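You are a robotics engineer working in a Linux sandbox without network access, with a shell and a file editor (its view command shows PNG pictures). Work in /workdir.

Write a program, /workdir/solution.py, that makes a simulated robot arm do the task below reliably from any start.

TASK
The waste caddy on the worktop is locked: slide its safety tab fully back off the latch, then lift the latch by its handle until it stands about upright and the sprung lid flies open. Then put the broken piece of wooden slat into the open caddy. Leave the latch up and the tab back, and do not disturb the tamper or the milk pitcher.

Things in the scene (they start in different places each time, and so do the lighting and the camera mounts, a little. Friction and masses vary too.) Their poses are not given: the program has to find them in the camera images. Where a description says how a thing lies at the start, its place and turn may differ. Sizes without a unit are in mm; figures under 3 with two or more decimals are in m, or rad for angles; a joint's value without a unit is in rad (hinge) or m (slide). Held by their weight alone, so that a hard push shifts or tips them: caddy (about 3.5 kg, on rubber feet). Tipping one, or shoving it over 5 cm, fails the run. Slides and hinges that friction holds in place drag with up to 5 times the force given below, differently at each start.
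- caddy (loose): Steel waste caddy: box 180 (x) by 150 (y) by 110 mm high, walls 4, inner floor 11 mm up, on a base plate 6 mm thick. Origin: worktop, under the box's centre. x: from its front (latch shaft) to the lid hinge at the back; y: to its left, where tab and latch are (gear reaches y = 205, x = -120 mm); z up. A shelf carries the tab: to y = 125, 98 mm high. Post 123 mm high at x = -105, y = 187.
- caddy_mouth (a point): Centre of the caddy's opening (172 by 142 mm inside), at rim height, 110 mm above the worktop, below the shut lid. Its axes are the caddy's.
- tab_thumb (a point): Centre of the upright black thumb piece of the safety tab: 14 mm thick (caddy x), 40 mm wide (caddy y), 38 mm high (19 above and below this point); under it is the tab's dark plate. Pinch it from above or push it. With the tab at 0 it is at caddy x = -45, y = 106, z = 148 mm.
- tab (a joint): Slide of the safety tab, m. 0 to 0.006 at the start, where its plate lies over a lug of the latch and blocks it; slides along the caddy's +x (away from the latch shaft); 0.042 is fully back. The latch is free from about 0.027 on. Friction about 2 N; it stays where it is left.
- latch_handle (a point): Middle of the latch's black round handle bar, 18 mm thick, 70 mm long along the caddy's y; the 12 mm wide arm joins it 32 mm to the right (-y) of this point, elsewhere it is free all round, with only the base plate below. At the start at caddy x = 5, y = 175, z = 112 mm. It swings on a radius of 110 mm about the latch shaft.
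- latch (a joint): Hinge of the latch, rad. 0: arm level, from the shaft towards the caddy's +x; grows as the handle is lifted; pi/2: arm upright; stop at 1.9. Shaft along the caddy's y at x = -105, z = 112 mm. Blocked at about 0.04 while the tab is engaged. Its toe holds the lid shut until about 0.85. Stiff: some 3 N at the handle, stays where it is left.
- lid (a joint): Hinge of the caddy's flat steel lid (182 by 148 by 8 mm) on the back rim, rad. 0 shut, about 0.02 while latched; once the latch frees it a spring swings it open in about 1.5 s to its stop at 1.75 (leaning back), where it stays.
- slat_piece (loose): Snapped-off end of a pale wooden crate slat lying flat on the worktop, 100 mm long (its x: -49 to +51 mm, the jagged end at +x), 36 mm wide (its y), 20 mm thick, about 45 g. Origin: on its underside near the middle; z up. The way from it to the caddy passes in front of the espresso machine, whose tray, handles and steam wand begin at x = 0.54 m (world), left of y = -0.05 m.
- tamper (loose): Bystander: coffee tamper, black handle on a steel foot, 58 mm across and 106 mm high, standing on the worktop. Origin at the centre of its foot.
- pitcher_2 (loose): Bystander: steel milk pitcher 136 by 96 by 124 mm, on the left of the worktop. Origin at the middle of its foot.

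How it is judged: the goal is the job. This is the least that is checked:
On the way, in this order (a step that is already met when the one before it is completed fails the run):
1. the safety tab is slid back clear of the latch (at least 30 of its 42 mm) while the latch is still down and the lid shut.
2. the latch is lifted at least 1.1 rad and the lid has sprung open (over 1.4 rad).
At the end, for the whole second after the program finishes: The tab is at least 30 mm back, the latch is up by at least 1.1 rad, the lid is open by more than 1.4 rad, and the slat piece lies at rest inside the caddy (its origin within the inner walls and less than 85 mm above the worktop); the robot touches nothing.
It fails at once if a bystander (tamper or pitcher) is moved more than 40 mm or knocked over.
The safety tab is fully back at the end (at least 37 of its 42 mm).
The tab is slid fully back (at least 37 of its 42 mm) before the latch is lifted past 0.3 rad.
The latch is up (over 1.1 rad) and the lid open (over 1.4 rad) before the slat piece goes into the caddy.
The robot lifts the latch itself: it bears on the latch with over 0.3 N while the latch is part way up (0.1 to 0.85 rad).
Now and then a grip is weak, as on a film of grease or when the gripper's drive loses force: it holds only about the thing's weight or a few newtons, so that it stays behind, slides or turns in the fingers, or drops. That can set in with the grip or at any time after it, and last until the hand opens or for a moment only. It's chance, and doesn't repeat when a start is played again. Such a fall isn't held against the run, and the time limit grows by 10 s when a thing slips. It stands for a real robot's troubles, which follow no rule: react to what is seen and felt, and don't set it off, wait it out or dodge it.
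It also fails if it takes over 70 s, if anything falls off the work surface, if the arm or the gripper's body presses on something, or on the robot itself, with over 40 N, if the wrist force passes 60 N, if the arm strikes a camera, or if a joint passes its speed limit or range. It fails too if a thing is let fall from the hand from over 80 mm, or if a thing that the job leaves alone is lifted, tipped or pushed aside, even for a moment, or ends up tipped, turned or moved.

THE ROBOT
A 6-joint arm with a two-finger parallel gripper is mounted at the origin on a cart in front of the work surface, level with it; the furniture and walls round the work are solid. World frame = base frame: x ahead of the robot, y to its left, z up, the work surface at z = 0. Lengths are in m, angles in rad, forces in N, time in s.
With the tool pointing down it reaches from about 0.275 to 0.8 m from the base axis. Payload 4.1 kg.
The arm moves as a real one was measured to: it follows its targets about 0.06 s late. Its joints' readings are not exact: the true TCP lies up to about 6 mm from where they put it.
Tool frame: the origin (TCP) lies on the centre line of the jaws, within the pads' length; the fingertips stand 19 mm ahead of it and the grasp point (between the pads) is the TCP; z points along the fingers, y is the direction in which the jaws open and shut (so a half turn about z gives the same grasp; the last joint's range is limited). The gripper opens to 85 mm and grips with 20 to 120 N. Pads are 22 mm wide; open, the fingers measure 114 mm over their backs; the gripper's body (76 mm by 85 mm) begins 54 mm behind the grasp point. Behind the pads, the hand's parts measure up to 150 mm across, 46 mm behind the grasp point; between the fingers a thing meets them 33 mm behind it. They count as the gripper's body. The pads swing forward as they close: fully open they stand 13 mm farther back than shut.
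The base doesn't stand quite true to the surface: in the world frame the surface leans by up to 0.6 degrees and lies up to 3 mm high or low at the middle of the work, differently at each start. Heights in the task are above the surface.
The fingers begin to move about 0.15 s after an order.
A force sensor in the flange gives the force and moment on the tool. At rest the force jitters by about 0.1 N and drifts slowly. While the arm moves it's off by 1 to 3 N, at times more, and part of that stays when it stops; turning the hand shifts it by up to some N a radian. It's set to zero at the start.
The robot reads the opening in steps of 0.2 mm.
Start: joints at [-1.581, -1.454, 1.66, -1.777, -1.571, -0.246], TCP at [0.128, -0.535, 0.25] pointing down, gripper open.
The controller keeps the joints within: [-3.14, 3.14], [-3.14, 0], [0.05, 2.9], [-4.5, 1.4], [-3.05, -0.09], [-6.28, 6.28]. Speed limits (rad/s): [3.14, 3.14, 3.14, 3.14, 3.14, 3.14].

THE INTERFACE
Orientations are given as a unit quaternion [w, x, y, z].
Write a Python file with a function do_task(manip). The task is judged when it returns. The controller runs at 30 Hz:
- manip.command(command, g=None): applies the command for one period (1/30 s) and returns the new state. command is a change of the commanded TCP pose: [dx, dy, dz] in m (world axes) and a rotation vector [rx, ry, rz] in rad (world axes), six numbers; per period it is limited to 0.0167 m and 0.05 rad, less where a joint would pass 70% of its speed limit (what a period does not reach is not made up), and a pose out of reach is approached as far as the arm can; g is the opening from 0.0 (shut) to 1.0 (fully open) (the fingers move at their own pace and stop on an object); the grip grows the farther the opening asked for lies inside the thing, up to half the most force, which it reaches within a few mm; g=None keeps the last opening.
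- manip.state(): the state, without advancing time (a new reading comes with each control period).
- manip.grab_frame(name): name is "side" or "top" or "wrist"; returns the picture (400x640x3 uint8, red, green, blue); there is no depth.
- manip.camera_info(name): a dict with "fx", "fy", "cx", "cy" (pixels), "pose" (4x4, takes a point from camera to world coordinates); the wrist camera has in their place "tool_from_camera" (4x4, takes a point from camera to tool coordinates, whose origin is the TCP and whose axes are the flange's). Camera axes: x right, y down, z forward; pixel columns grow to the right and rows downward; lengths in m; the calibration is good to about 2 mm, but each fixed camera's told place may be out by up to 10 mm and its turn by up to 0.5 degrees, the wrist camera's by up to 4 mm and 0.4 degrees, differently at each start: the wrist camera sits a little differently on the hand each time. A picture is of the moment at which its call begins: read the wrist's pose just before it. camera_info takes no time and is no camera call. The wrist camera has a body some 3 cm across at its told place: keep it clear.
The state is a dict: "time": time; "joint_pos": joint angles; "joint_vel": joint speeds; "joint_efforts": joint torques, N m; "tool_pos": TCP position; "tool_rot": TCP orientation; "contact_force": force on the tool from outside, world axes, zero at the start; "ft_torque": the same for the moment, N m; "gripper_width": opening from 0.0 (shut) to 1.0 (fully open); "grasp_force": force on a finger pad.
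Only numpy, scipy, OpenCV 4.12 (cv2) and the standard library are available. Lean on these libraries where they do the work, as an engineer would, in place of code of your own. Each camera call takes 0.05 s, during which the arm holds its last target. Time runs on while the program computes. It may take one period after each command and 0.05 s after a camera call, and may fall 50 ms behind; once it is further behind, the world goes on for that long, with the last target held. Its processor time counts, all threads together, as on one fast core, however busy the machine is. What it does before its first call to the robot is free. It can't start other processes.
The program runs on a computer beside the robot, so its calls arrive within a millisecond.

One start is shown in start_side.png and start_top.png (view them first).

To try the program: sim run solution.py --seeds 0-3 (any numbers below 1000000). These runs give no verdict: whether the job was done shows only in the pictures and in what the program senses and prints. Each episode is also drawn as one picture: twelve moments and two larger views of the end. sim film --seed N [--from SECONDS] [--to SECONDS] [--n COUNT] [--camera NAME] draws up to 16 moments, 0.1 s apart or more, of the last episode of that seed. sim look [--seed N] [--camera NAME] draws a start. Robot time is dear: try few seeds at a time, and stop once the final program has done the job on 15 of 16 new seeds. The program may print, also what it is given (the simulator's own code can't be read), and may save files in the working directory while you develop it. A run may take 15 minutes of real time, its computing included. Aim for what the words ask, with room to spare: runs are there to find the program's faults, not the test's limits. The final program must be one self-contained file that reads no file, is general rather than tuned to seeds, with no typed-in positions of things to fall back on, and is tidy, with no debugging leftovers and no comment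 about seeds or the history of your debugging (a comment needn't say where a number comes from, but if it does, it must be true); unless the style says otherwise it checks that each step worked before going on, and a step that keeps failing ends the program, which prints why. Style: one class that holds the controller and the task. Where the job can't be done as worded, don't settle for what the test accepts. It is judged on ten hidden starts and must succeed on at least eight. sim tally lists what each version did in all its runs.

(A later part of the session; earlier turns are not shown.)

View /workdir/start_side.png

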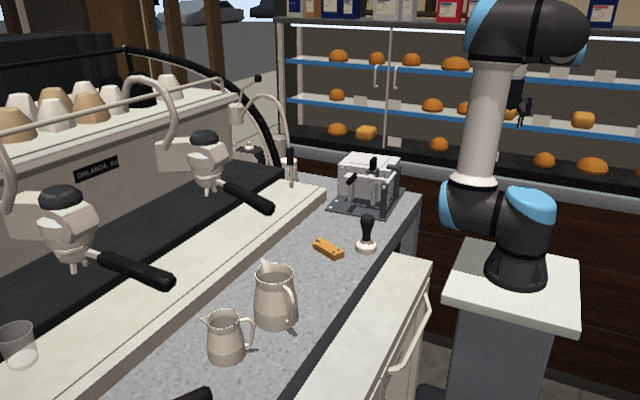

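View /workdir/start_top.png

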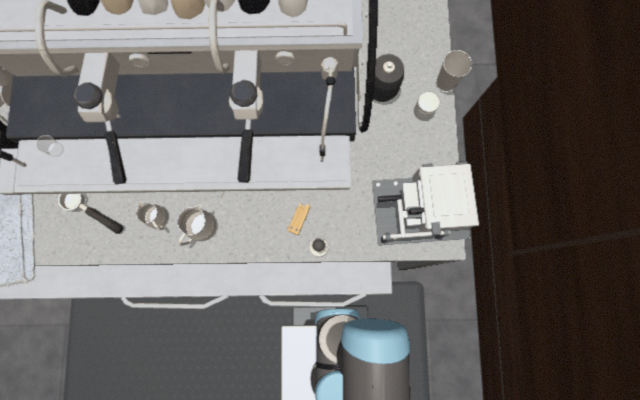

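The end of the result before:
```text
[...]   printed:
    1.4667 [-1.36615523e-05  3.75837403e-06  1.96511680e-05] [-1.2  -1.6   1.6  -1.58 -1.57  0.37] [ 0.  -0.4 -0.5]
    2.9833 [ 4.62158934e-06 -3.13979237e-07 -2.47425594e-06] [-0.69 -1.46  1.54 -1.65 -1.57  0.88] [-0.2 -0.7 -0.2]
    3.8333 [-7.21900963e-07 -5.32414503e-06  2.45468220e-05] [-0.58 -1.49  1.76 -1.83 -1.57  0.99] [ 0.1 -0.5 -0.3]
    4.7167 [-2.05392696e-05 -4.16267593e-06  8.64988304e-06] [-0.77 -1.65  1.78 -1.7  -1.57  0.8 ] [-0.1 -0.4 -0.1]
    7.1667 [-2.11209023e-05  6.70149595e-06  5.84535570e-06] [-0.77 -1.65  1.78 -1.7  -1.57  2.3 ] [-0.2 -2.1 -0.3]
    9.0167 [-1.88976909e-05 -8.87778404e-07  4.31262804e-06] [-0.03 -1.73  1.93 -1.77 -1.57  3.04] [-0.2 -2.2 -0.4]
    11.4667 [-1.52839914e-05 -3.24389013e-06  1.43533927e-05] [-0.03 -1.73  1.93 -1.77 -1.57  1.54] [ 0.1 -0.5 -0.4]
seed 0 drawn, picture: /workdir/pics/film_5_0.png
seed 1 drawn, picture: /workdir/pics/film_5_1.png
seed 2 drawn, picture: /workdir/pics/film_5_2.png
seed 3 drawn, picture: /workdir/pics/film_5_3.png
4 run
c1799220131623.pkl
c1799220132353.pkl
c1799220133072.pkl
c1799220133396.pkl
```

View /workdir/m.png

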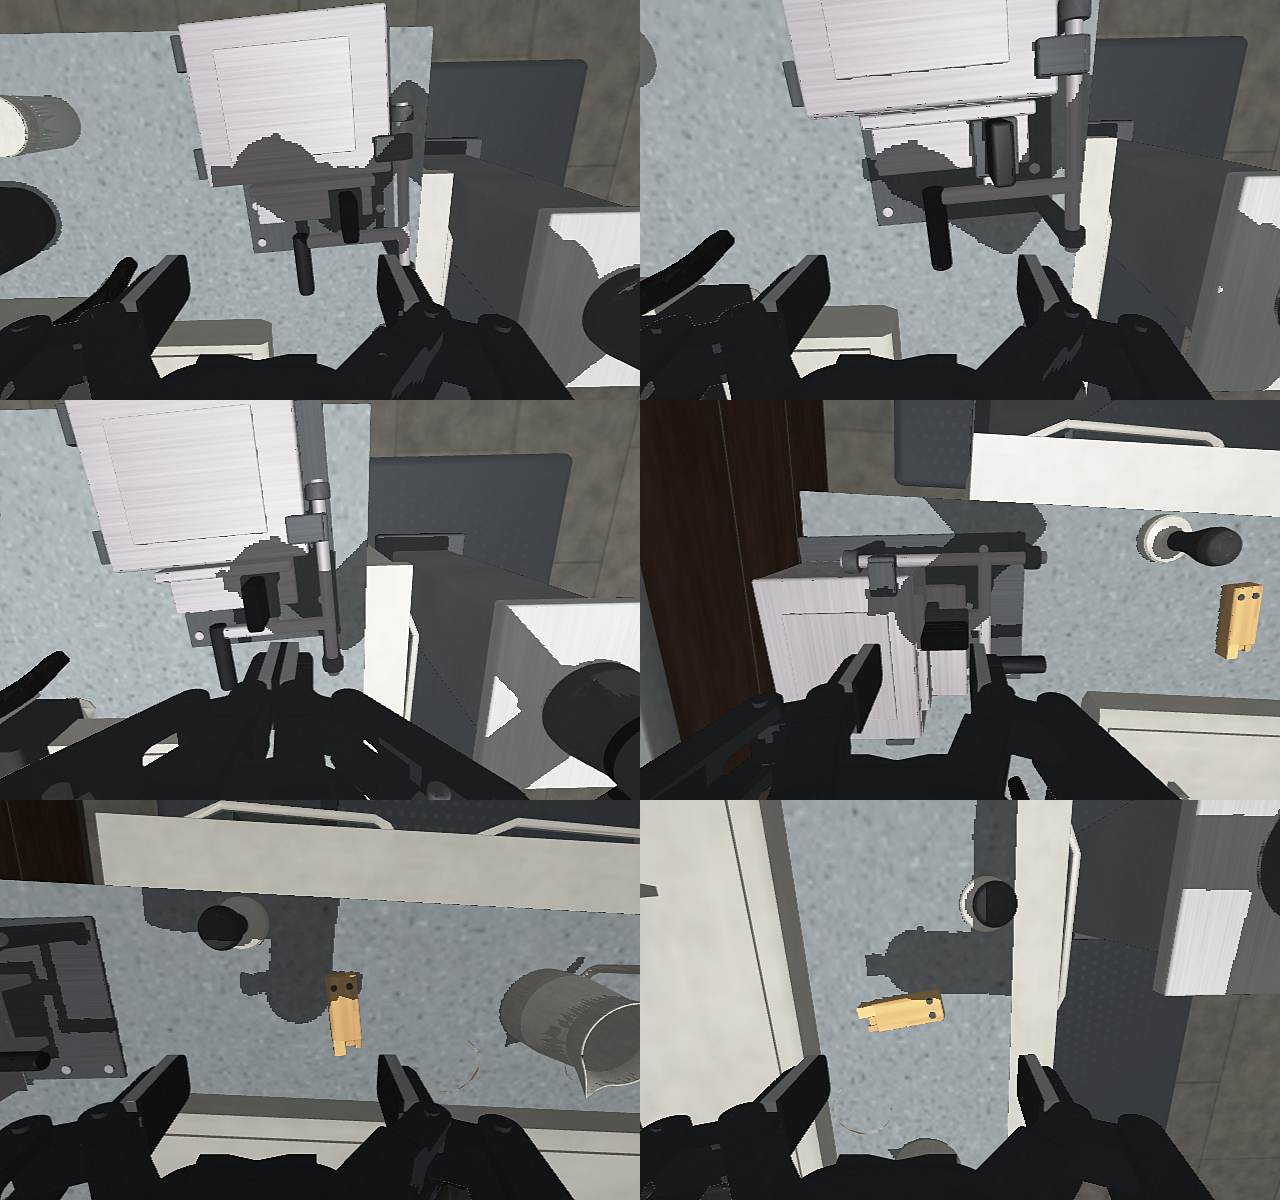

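```bash
cd /workdir; cat > g.py <<'E'
import pickle,glob,cv2,numpy as np
from scipy.spatial.transform import Rotation as Ro
D=[pickle.load(open(f,'rb')) for f in sorted(glob.glob('d/c*'))]
def wp(o,i):
    s=o['w'][i][0];T=np.eye(4);T[:3,:3]=Ro.from_quat(s['tool_rot'],scalar_first=True).as_matrix();T[:3,3]=s['tool_pos']
    return T@o['info']['wrist']['tool_from_camera']
def proj(P,T,I):
    c=(P-T[:3,3])@T[:3,:3]; return np.stack([I['fx']*c[...,0]/c[...,2]+I['cx'],I['fy']*c[...,1]/c[...,2]+I['cy']],-1)
if __name__=='__main__':
    w=[cv2.resize(o['w'][0][1][0:320,150:470,::-1],None,fx=2.5,fy=2.5,interpolation=cv2.INTER_CUBIC) for o in D]
    w=[(255*(i/255)**.6).astype('u1') for i in w]
    cv2.imwrite('m.png',np.vstack([np.hstack(w[i:i+2]) for i in (0,2)]))
    w=[cv2.resize(o['w'][i][1][0:320,130:490,::-1],None,fx=2.5,fy=2.5,interpolation=cv2.INTER_CUBIC) for o in D[1:3] for i in (1,3)]
    w=[(255*(i/255)**.6).astype('u1') for i in w]
    cv2.imwrite('z.png',np.vstack([np.hstack(w[i:i+2]) for i in (0,2)]))
    for o in D: print(o['info']['wrist'])
E
python3 g.py
```

View /workdir/m.png

View /workdir/z.png

```text
{'fx': 316.65229847456305, 'fy': 316.65229847456305, 'cx': 318.2976065636179, 'cy': 198.51252139880535, 'tool_from_camera': array([[-5.56154827e-04, -9.57359636e-01, -2.88898283e-01,
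         7.35378499e-02],
       [ 9.99999622e-01, -3.39154291e-04, -8.01188522e-04,
         1.66229676e-02],
       [ 6.69044459e-04, -2.88898619e-01,  9.57359463e-01,
        -1.23308614e-01],
       [ 0.00000000e+00,  0.00000000e+00,  0.00000000e+00,
         1.00000000e+00]])}
{'fx': 316.65229847456305, 'fy': 316.65229847456305, 'cx': 318.2976065636179, 'cy': 198.51252139880535, 'tool_from_camera': array([[-5.56154827e-04, -9.57359636e-01, -2.88898283e-01,
         7.35378136e-02],
       [ 9.99999622e-01, -3.39154291e-04, -8.01188522e-04,
         1.66217983e-02],
       [ 6.69044459e-04, -2.88898619e-01,  9.57359463e-01,
        -1.23307874e-01],
       [ 0.00000000e+00,  0.00000000e+00,  0.00000000e+00,
         1.00000000e+00]])}
{'fx': 316.65229847456305, 'fy': 316.65229847456305, 'cx': 318.2976065636179, 'cy': 198.51252139880535, 'tool_from_camera': array([[-5.56154827e-04, -9.57359636e-01, -2.88898283e-01,
         7.35373757e-02],
       [ 9.99999622e-01, -3.39154291e-04, -8.01188522e-04,
         1.66233322e-02],
       [ 6.69044459e-04, -2.88898619e-01,  9.57359463e-01,
        -1.23309232e-01],
       [ 0.00000000e+00,  0.00000000e+00,  0.00000000e+00,
         1.00000000e+00]])}
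{'fx': 316.65229847456305, 'fy': 316.65229847456305, 'cx': 318.2976065636179, 'cy': 198.51252139880535, 'tool_from_camera': array([[-5.56154827e-04, -9.57359636e-01, -2.88898283e-01,
         7.35374622e-02],
       [ 9.99999622e-01, -3.39154291e-04, -8.01188522e-04,
         1.66221245e-02],
       [ 6.69044459e-04, -2.88898619e-01,  9.57359463e-01,
        -1.23308366e-01],
       [ 0.00000000e+00,  0.00000000e+00,  0.00000000e+00,
         1.00000000e+00]])}
```

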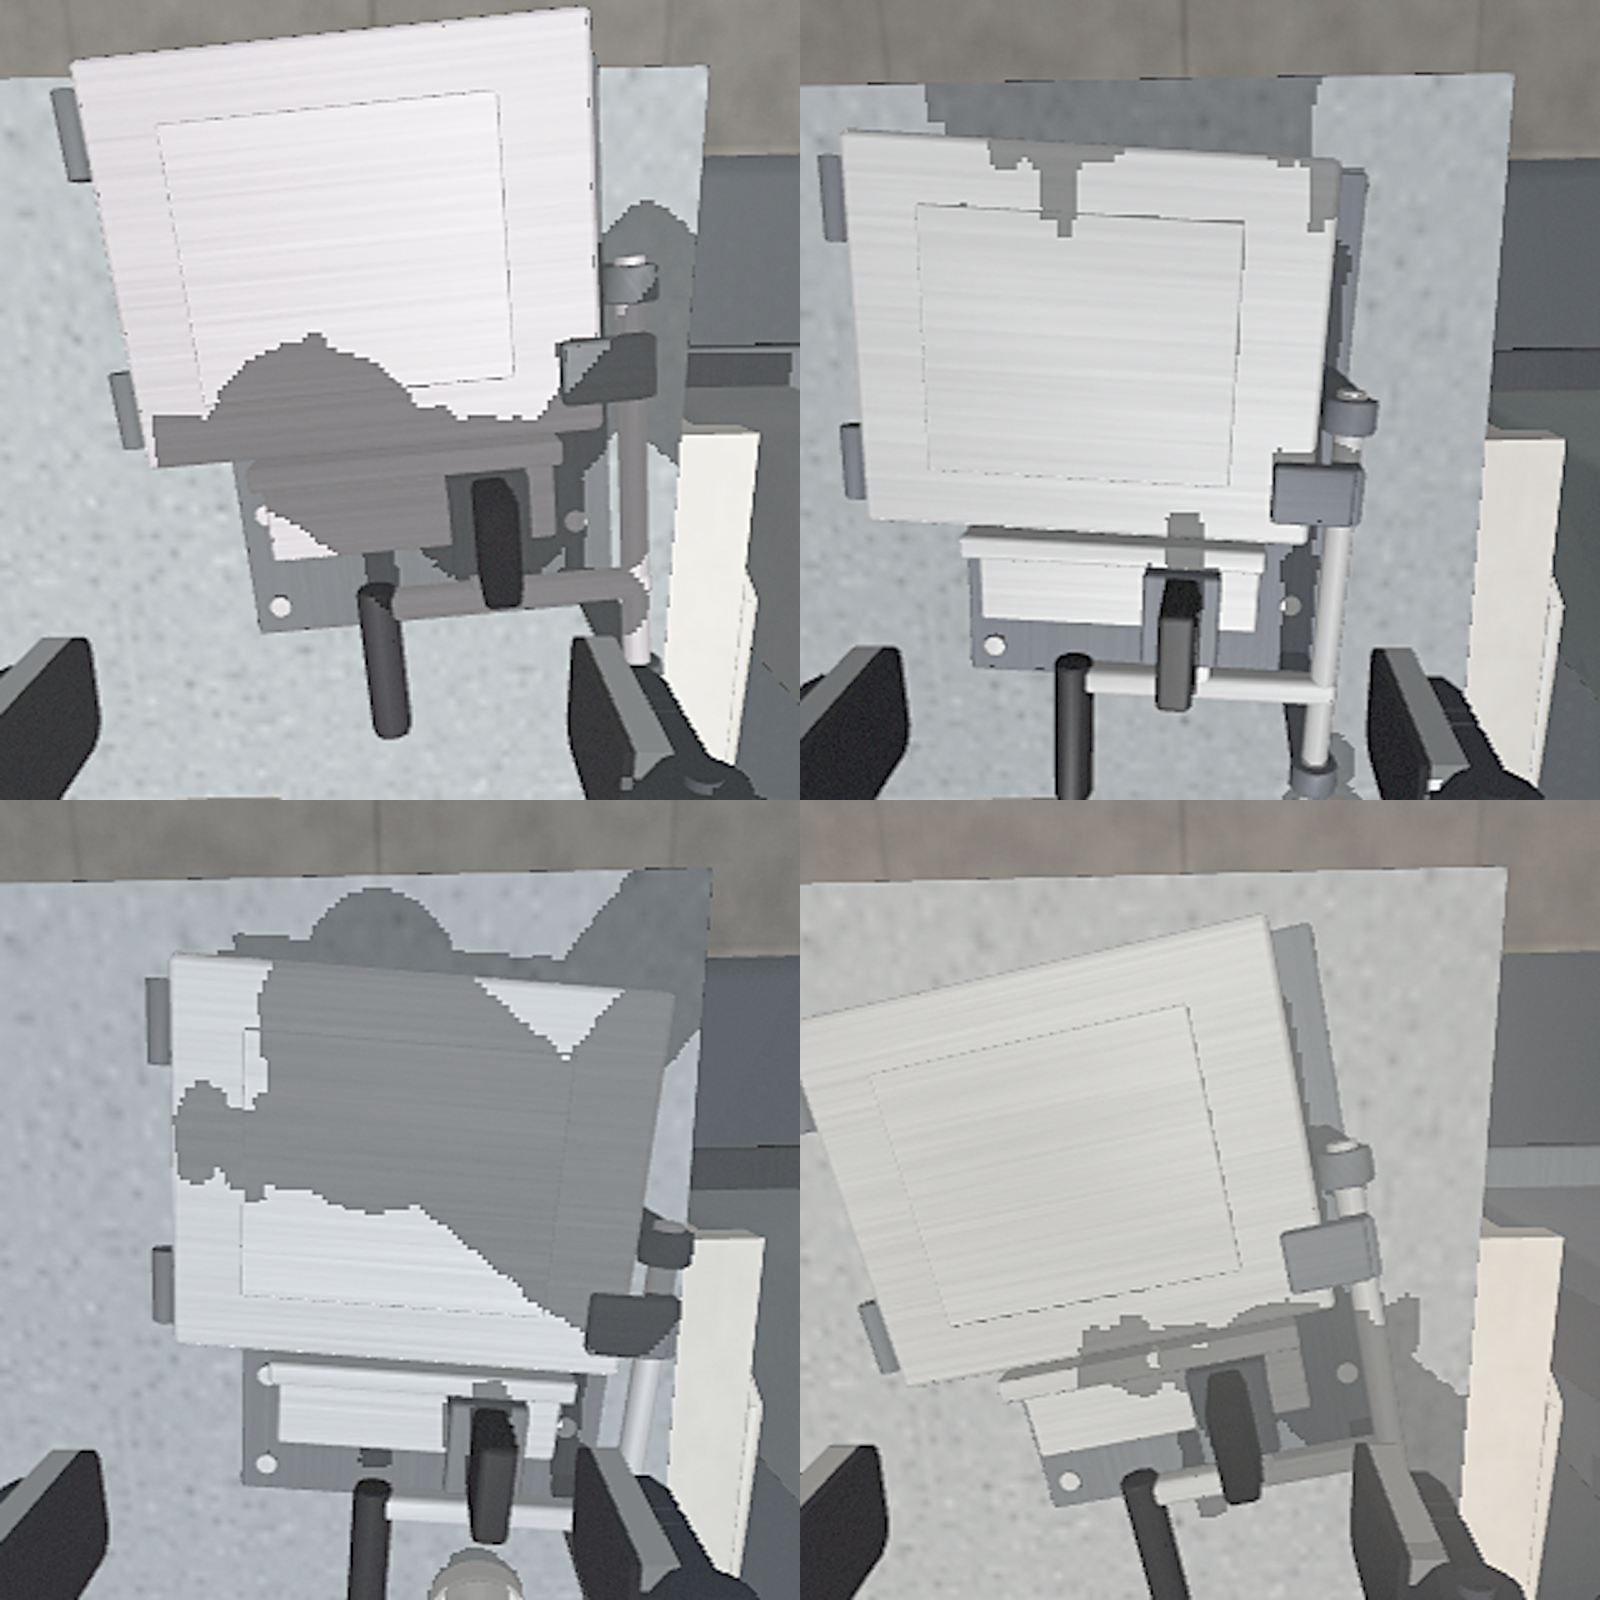

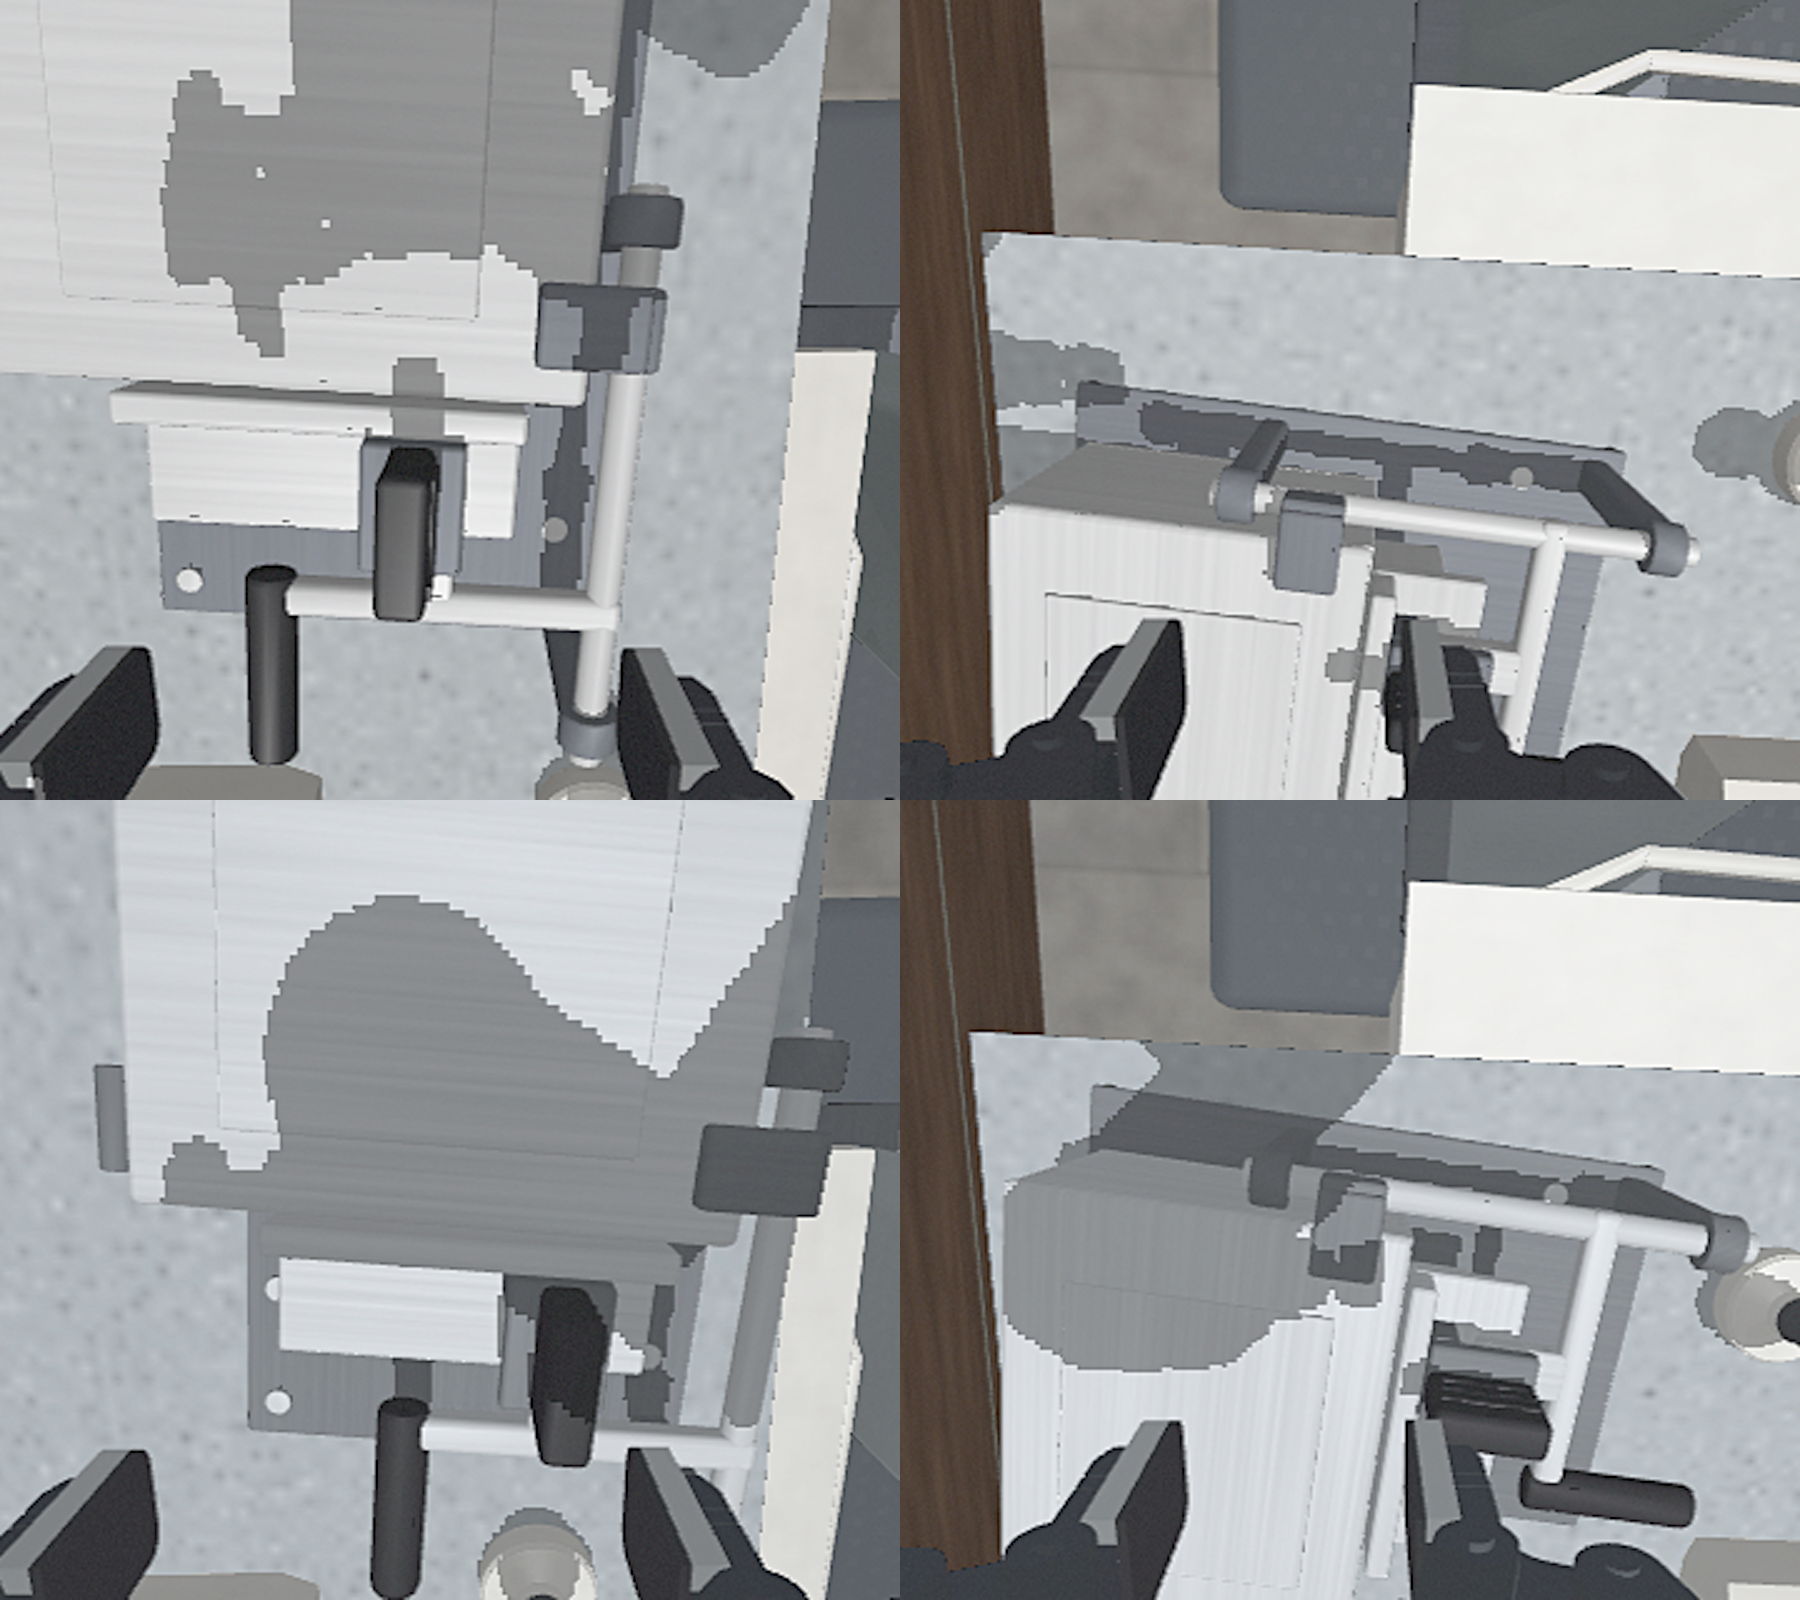

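```bash
cd /workdir; cat > v.py <<'E'
from g import *
import itertools,time
from scipy.optimize import minimize
def box(x,y,z): return np.array(list(itertools.product(x,y,z)))/1000
def rod(x,z,r,y):
    a=np.linspace(0,2*np.pi,16,endpoint=False)
    return np.array([(x+r*np.cos(t),v,z+r*np.sin(t)) for t in a for v in y])/1000
parts=[(box((-92,90),(-74,74),(112,120)),0),(rod(5,112,9,(140,210)),1),(box((-49,-35),(86,126),(129,167)),1),(rod(-105,112,6,(70,180)),0),(box((-100,-4),(137,149),(108,116)),0)]
def place(P,q): return P@Ro.from_euler('z',q[3]).as_matrix().T+q[:3]
def samples(parts,q,T,I):
    S=[];N=[];K=[]
    for V,k in parts:
        uv=proj(place(V,q),T,I); h=cv2.convexHull(uv.astype('f4'),returnPoints=False)[:,0]
        for a,b in zip(h,np.roll(h,-1)):
            d=uv[b]-uv[a];L=np.linalg.norm(d);n=int(L/3)
            for t in (np.arange(n)+.5)/max(n,1): S.append(V[a]+t*(V[b]-V[a]));N.append([d[1]/L,-d[0]/L]);K.append(k)
    return np.array(S),np.array(N),np.array(K)
def grad(im,s):
    l=cv2.GaussianBlur(np.log(cv2.cvtColor(im,cv2.COLOR_RGB2GRAY).astype('f4')+10),(0,0),s)
    return np.dstack([cv2.Sobel(l,-1,1,0),cv2.Sobel(l,-1,0,1)])*s*2.5/8
def score(G,uv,N,K):
    g=cv2.remap(G,uv.reshape(-1,len(N),2).astype('f4'),None,cv2.INTER_LINEAR)
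    r=(g*N).sum(-1); t=np.abs(g[...,0]*N[:,1]-g[...,1]*N[:,0])
    r=np.maximum(np.where(K,r,np.abs(r))-t,0)
    return (r/(r+.25)*(1+K)).sum(-1)/(1+K).sum()
def rect(im,T,I,z,x0,x1,y0,y1,res,q=np.zeros(4)):
    X,Y=np.meshgrid(np.arange(x0,x1,res),np.arange(y0,y1,res),indexing='ij')
    uv=proj(place(np.dstack([X,Y,0*X+z]),q),T,I)
    return cv2.remap(im,uv.astype('f4'),None,cv2.INTER_LINEAR)
def coarse(im,T,I):
    res=.004;R=rect(cv2.cvtColor(im,cv2.COLOR_RGB2GRAY),T,I,.115,.1,.95,-.75,.75,res).astype('f4')
    best=[]
    X,Y=np.meshgrid(*[np.arange(-40,41)*res]*2,indexing='ij')
    for yaw in np.arange(-np.pi,np.pi,.1):
        x=(X*np.cos(yaw)+Y*np.sin(yaw))*1000;y=(-X*np.sin(yaw)+Y*np.cos(yaw))*1000+60
        t=np.zeros(X.shape,'f4')
        for x0,x1,y0,y1,v in [(-118,50,130,185,-1),(-92,90,-74,74,.3),(-111,-99,70,180,2),(-105,-4,137,149,2),(-4,14,140,210,-2),(-20,55,92,120,1),(-50,-30,86,120,-2),(-112,-80,35,62,-1)]:
            t[(x>x0)&(x<x1)&(y>y0)&(y<y1)]=v
        t[t!=0]-=t[t!=0].mean()
        r=cv2.matchTemplate(R,t,cv2.TM_CCORR);i,j=np.unravel_index(r.argmax(),r.shape)
        best.append((r.max(),.1+(i+40)*res+.06*np.sin(yaw),-.75+(j+40)*res-.06*np.cos(yaw),0,yaw))
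    best=np.array(sorted(best)[::-1]);print(best[:8,[0,1,2,4]].round(3).tolist());return best[0,1:]
def fit(views,q,free=(0,1,2,3),span=.016):
    for s in (2.,.9):
        A=[(grad(im,s),T,I,*samples(parts,q,T,I)) for im,T,I in views]
        f=lambda q:np.mean([score(G,proj(place(S,q),T,I),N,K)[0] for G,T,I,S,N,K in A])
        if s>1:
            q=max((q+[a,b,0,c] for a in np.linspace(-span,span,9) for b in np.linspace(-span,span,9) for c in np.linspace(-.08,.08,5)),key=f)
        E=np.diag([.002,.002,.003,.015])[list(free)]
        r=minimize(lambda d:-f(q+d@E),np.zeros(len(E)),method='Nelder-Mead',options=dict(initial_simplex=np.vstack([np.zeros(len(E)),np.eye(len(E))]),xatol=.05,fatol=1e-3));q=q+r.x@E
    return q,-r.fun
if __name__=='__main__':
  out=[];out2=[]
  for o in D:
    I=o['info']['top'];t=time.time();q=coarse(o['top'],I['pose'],I);print(time.time()-t)
    q,s=fit([(o['top'],I['pose'],I)],q,(0,1,3));print('top',q.round(4),s,time.time()-t)
    W=o['info']['wrist'];V=[(o['w'][i][1],wp(o,i),W) for i in range(4)]
    for sel in ([0],[1],[2],[3],[0,1,2]):
        qq,s=fit([V[i] for i in sel],q);print(sel,qq.round(4),s)
    for z,L,v in ((.12,out,V[0]),(.006,out2,(o['top'],I['pose'],I))):
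        r=rect(*v,z,-.15,.15,-.12,.24,.0005,qq if L is out else q);r=(255*(r/255)**.6).astype('u1')[...,::-1].copy()
        r[::100,::4]=(0,0,255);r[::4,40::100]=(0,0,255);L.append(r)
  cv2.imwrite('m.png',np.vstack([np.hstack(out[i:i+2]) for i in (0,2)]))
  cv2.imwrite('z.png',np.vstack([np.hstack(out2[i:i+2]) for i in (0,2)]))
E
python3 v.py
```

View /workdir/m.png

View /workdir/z.png

```text
[[72312.414, 0.508, -0.326, 0.058], [70342.367, 0.517, -0.321, 0.158], [68924.391, 0.526, -0.319, 2.358], [68849.094, 0.533, -0.275, -2.742], [68239.484, 0.526, -0.315, 2.458], [67112.391, 0.525, -0.312, 2.558], [66609.078, 0.534, -0.265, -2.842], [66050.406, 0.527, -0.281, -2.642]]
0.07374715805053711
top [ 0.5087 -0.3279  0.      0.0769] 0.4780328335703724 0.1105656623840332
[0] [ 0.5103 -0.3142 -0.0057  0.0923] 0.41311843667448184
[1] [ 5.074e-01 -3.168e-01  2.000e-04  7.050e-02] 0.3140045144001482
[2] [ 0.5112 -0.3143 -0.0056  0.0857] 0.3410265718654742
[3] [ 0.5117 -0.314  -0.004   0.0941] 0.41229312933281503
[0, 1, 2] [ 0.5106 -0.3142 -0.0043  0.0889] 0.34011528851453265
[[71005.125, 0.55, -0.286, -0.042], [68996.047, 0.57, -0.249, -2.842], [67865.906, 0.561, -0.259, -2.742], [67703.859, 0.58, -0.247, -2.942], [67270.719, 0.586, -0.242, -3.042], [67071.273, 0.536, -0.285, -0.142], [66450.891, 0.6, -0.238, -3.142], [65561.547, 0.597, 0.165, -1.142]]
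0.0674746036529541
top [ 0.5426 -0.2862  0.     -0.0797] 0.5019693282907657 0.09893417358398438
[0] [ 0.5379 -0.2774  0.0052 -0.0439] 0.4364943711096251
[1] [ 0.5367 -0.2795 -0.0076 -0.0669] 0.392547883986886
[2] [ 0.5378 -0.2768 -0.0014 -0.0447] 0.3629499175611427
[3] [ 0.543  -0.2803 -0.0067 -0.0583] 0.34941512832497834
[0, 1, 2] [ 0.5363 -0.2788 -0.0072 -0.0677] 0.4254858145563975
[[72650.172, 0.524, -0.239, -2.942], [72641.734, 0.514, -0.245, -2.842], [72144.703, 0.488, -0.277, -0.142], [71710.266, 0.502, -0.274, -0.042], [70608.328, 0.509, -0.251, -2.742], [69280.625, 0.534, -0.234, -3.042], [65545.281, 0.503, -0.261, -2.642], [65348.125, 0.301, 0.098, 0.758]]
0.06856179237365723
top [ 0.5199 -0.2217  0.     -3.0993] 0.10476574087603313 0.10125422477722168
[0] [ 0.5372 -0.226  -0.0073 -3.1309] 0.10206307689995713
[1] [ 5.0150e-01 -2.0580e-01 -8.0000e-04 -3.2122e+00] 0.05477220328739814
[2] [ 5.3210e-01 -2.2930e-01  2.2000e-03 -3.1392e+00] 0.08352507567774725
[3] [ 0.5296 -0.2115  0.0046 -3.1244] 0.10470457104506779
[0, 1, 2] [ 0.5095 -0.2087  0.0041 -3.21  ] 0.06778572178937677
[[69706.273, 0.525, -0.269, 0.158], [69166.445, 0.562, -0.233, -2.842], [68725.375, 0.561, -0.239, -2.742], [68448.898, 0.539, -0.26, 0.258], [68185.805, 0.58, -0.223, -2.942], [65821.156, 0.582, -0.222, -3.042], [65103.375, 0.567, 0.543, -1.242], [65093.547, 0.577, 0.177, -1.142]]
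0.06763148307800293
top [ 0.5295 -0.2679  0.      0.1695] 0.4441564567945661 0.09921860694885254
[0] [ 0.5422 -0.2706 -0.0038  0.2013] 0.39619806448879336
[1] [ 5.412e-01 -2.738e-01  4.000e-04  1.878e-01] 0.3337948997216697
[2] [ 0.5438 -0.268  -0.0006  0.2115] 0.3047000105855179
[3] [ 0.5444 -0.2737  0.0006  0.2164] 0.4122938582191455
[0, 1, 2] [ 0.5425 -0.2703 -0.0032  0.1969] 0.31701181929436806
```

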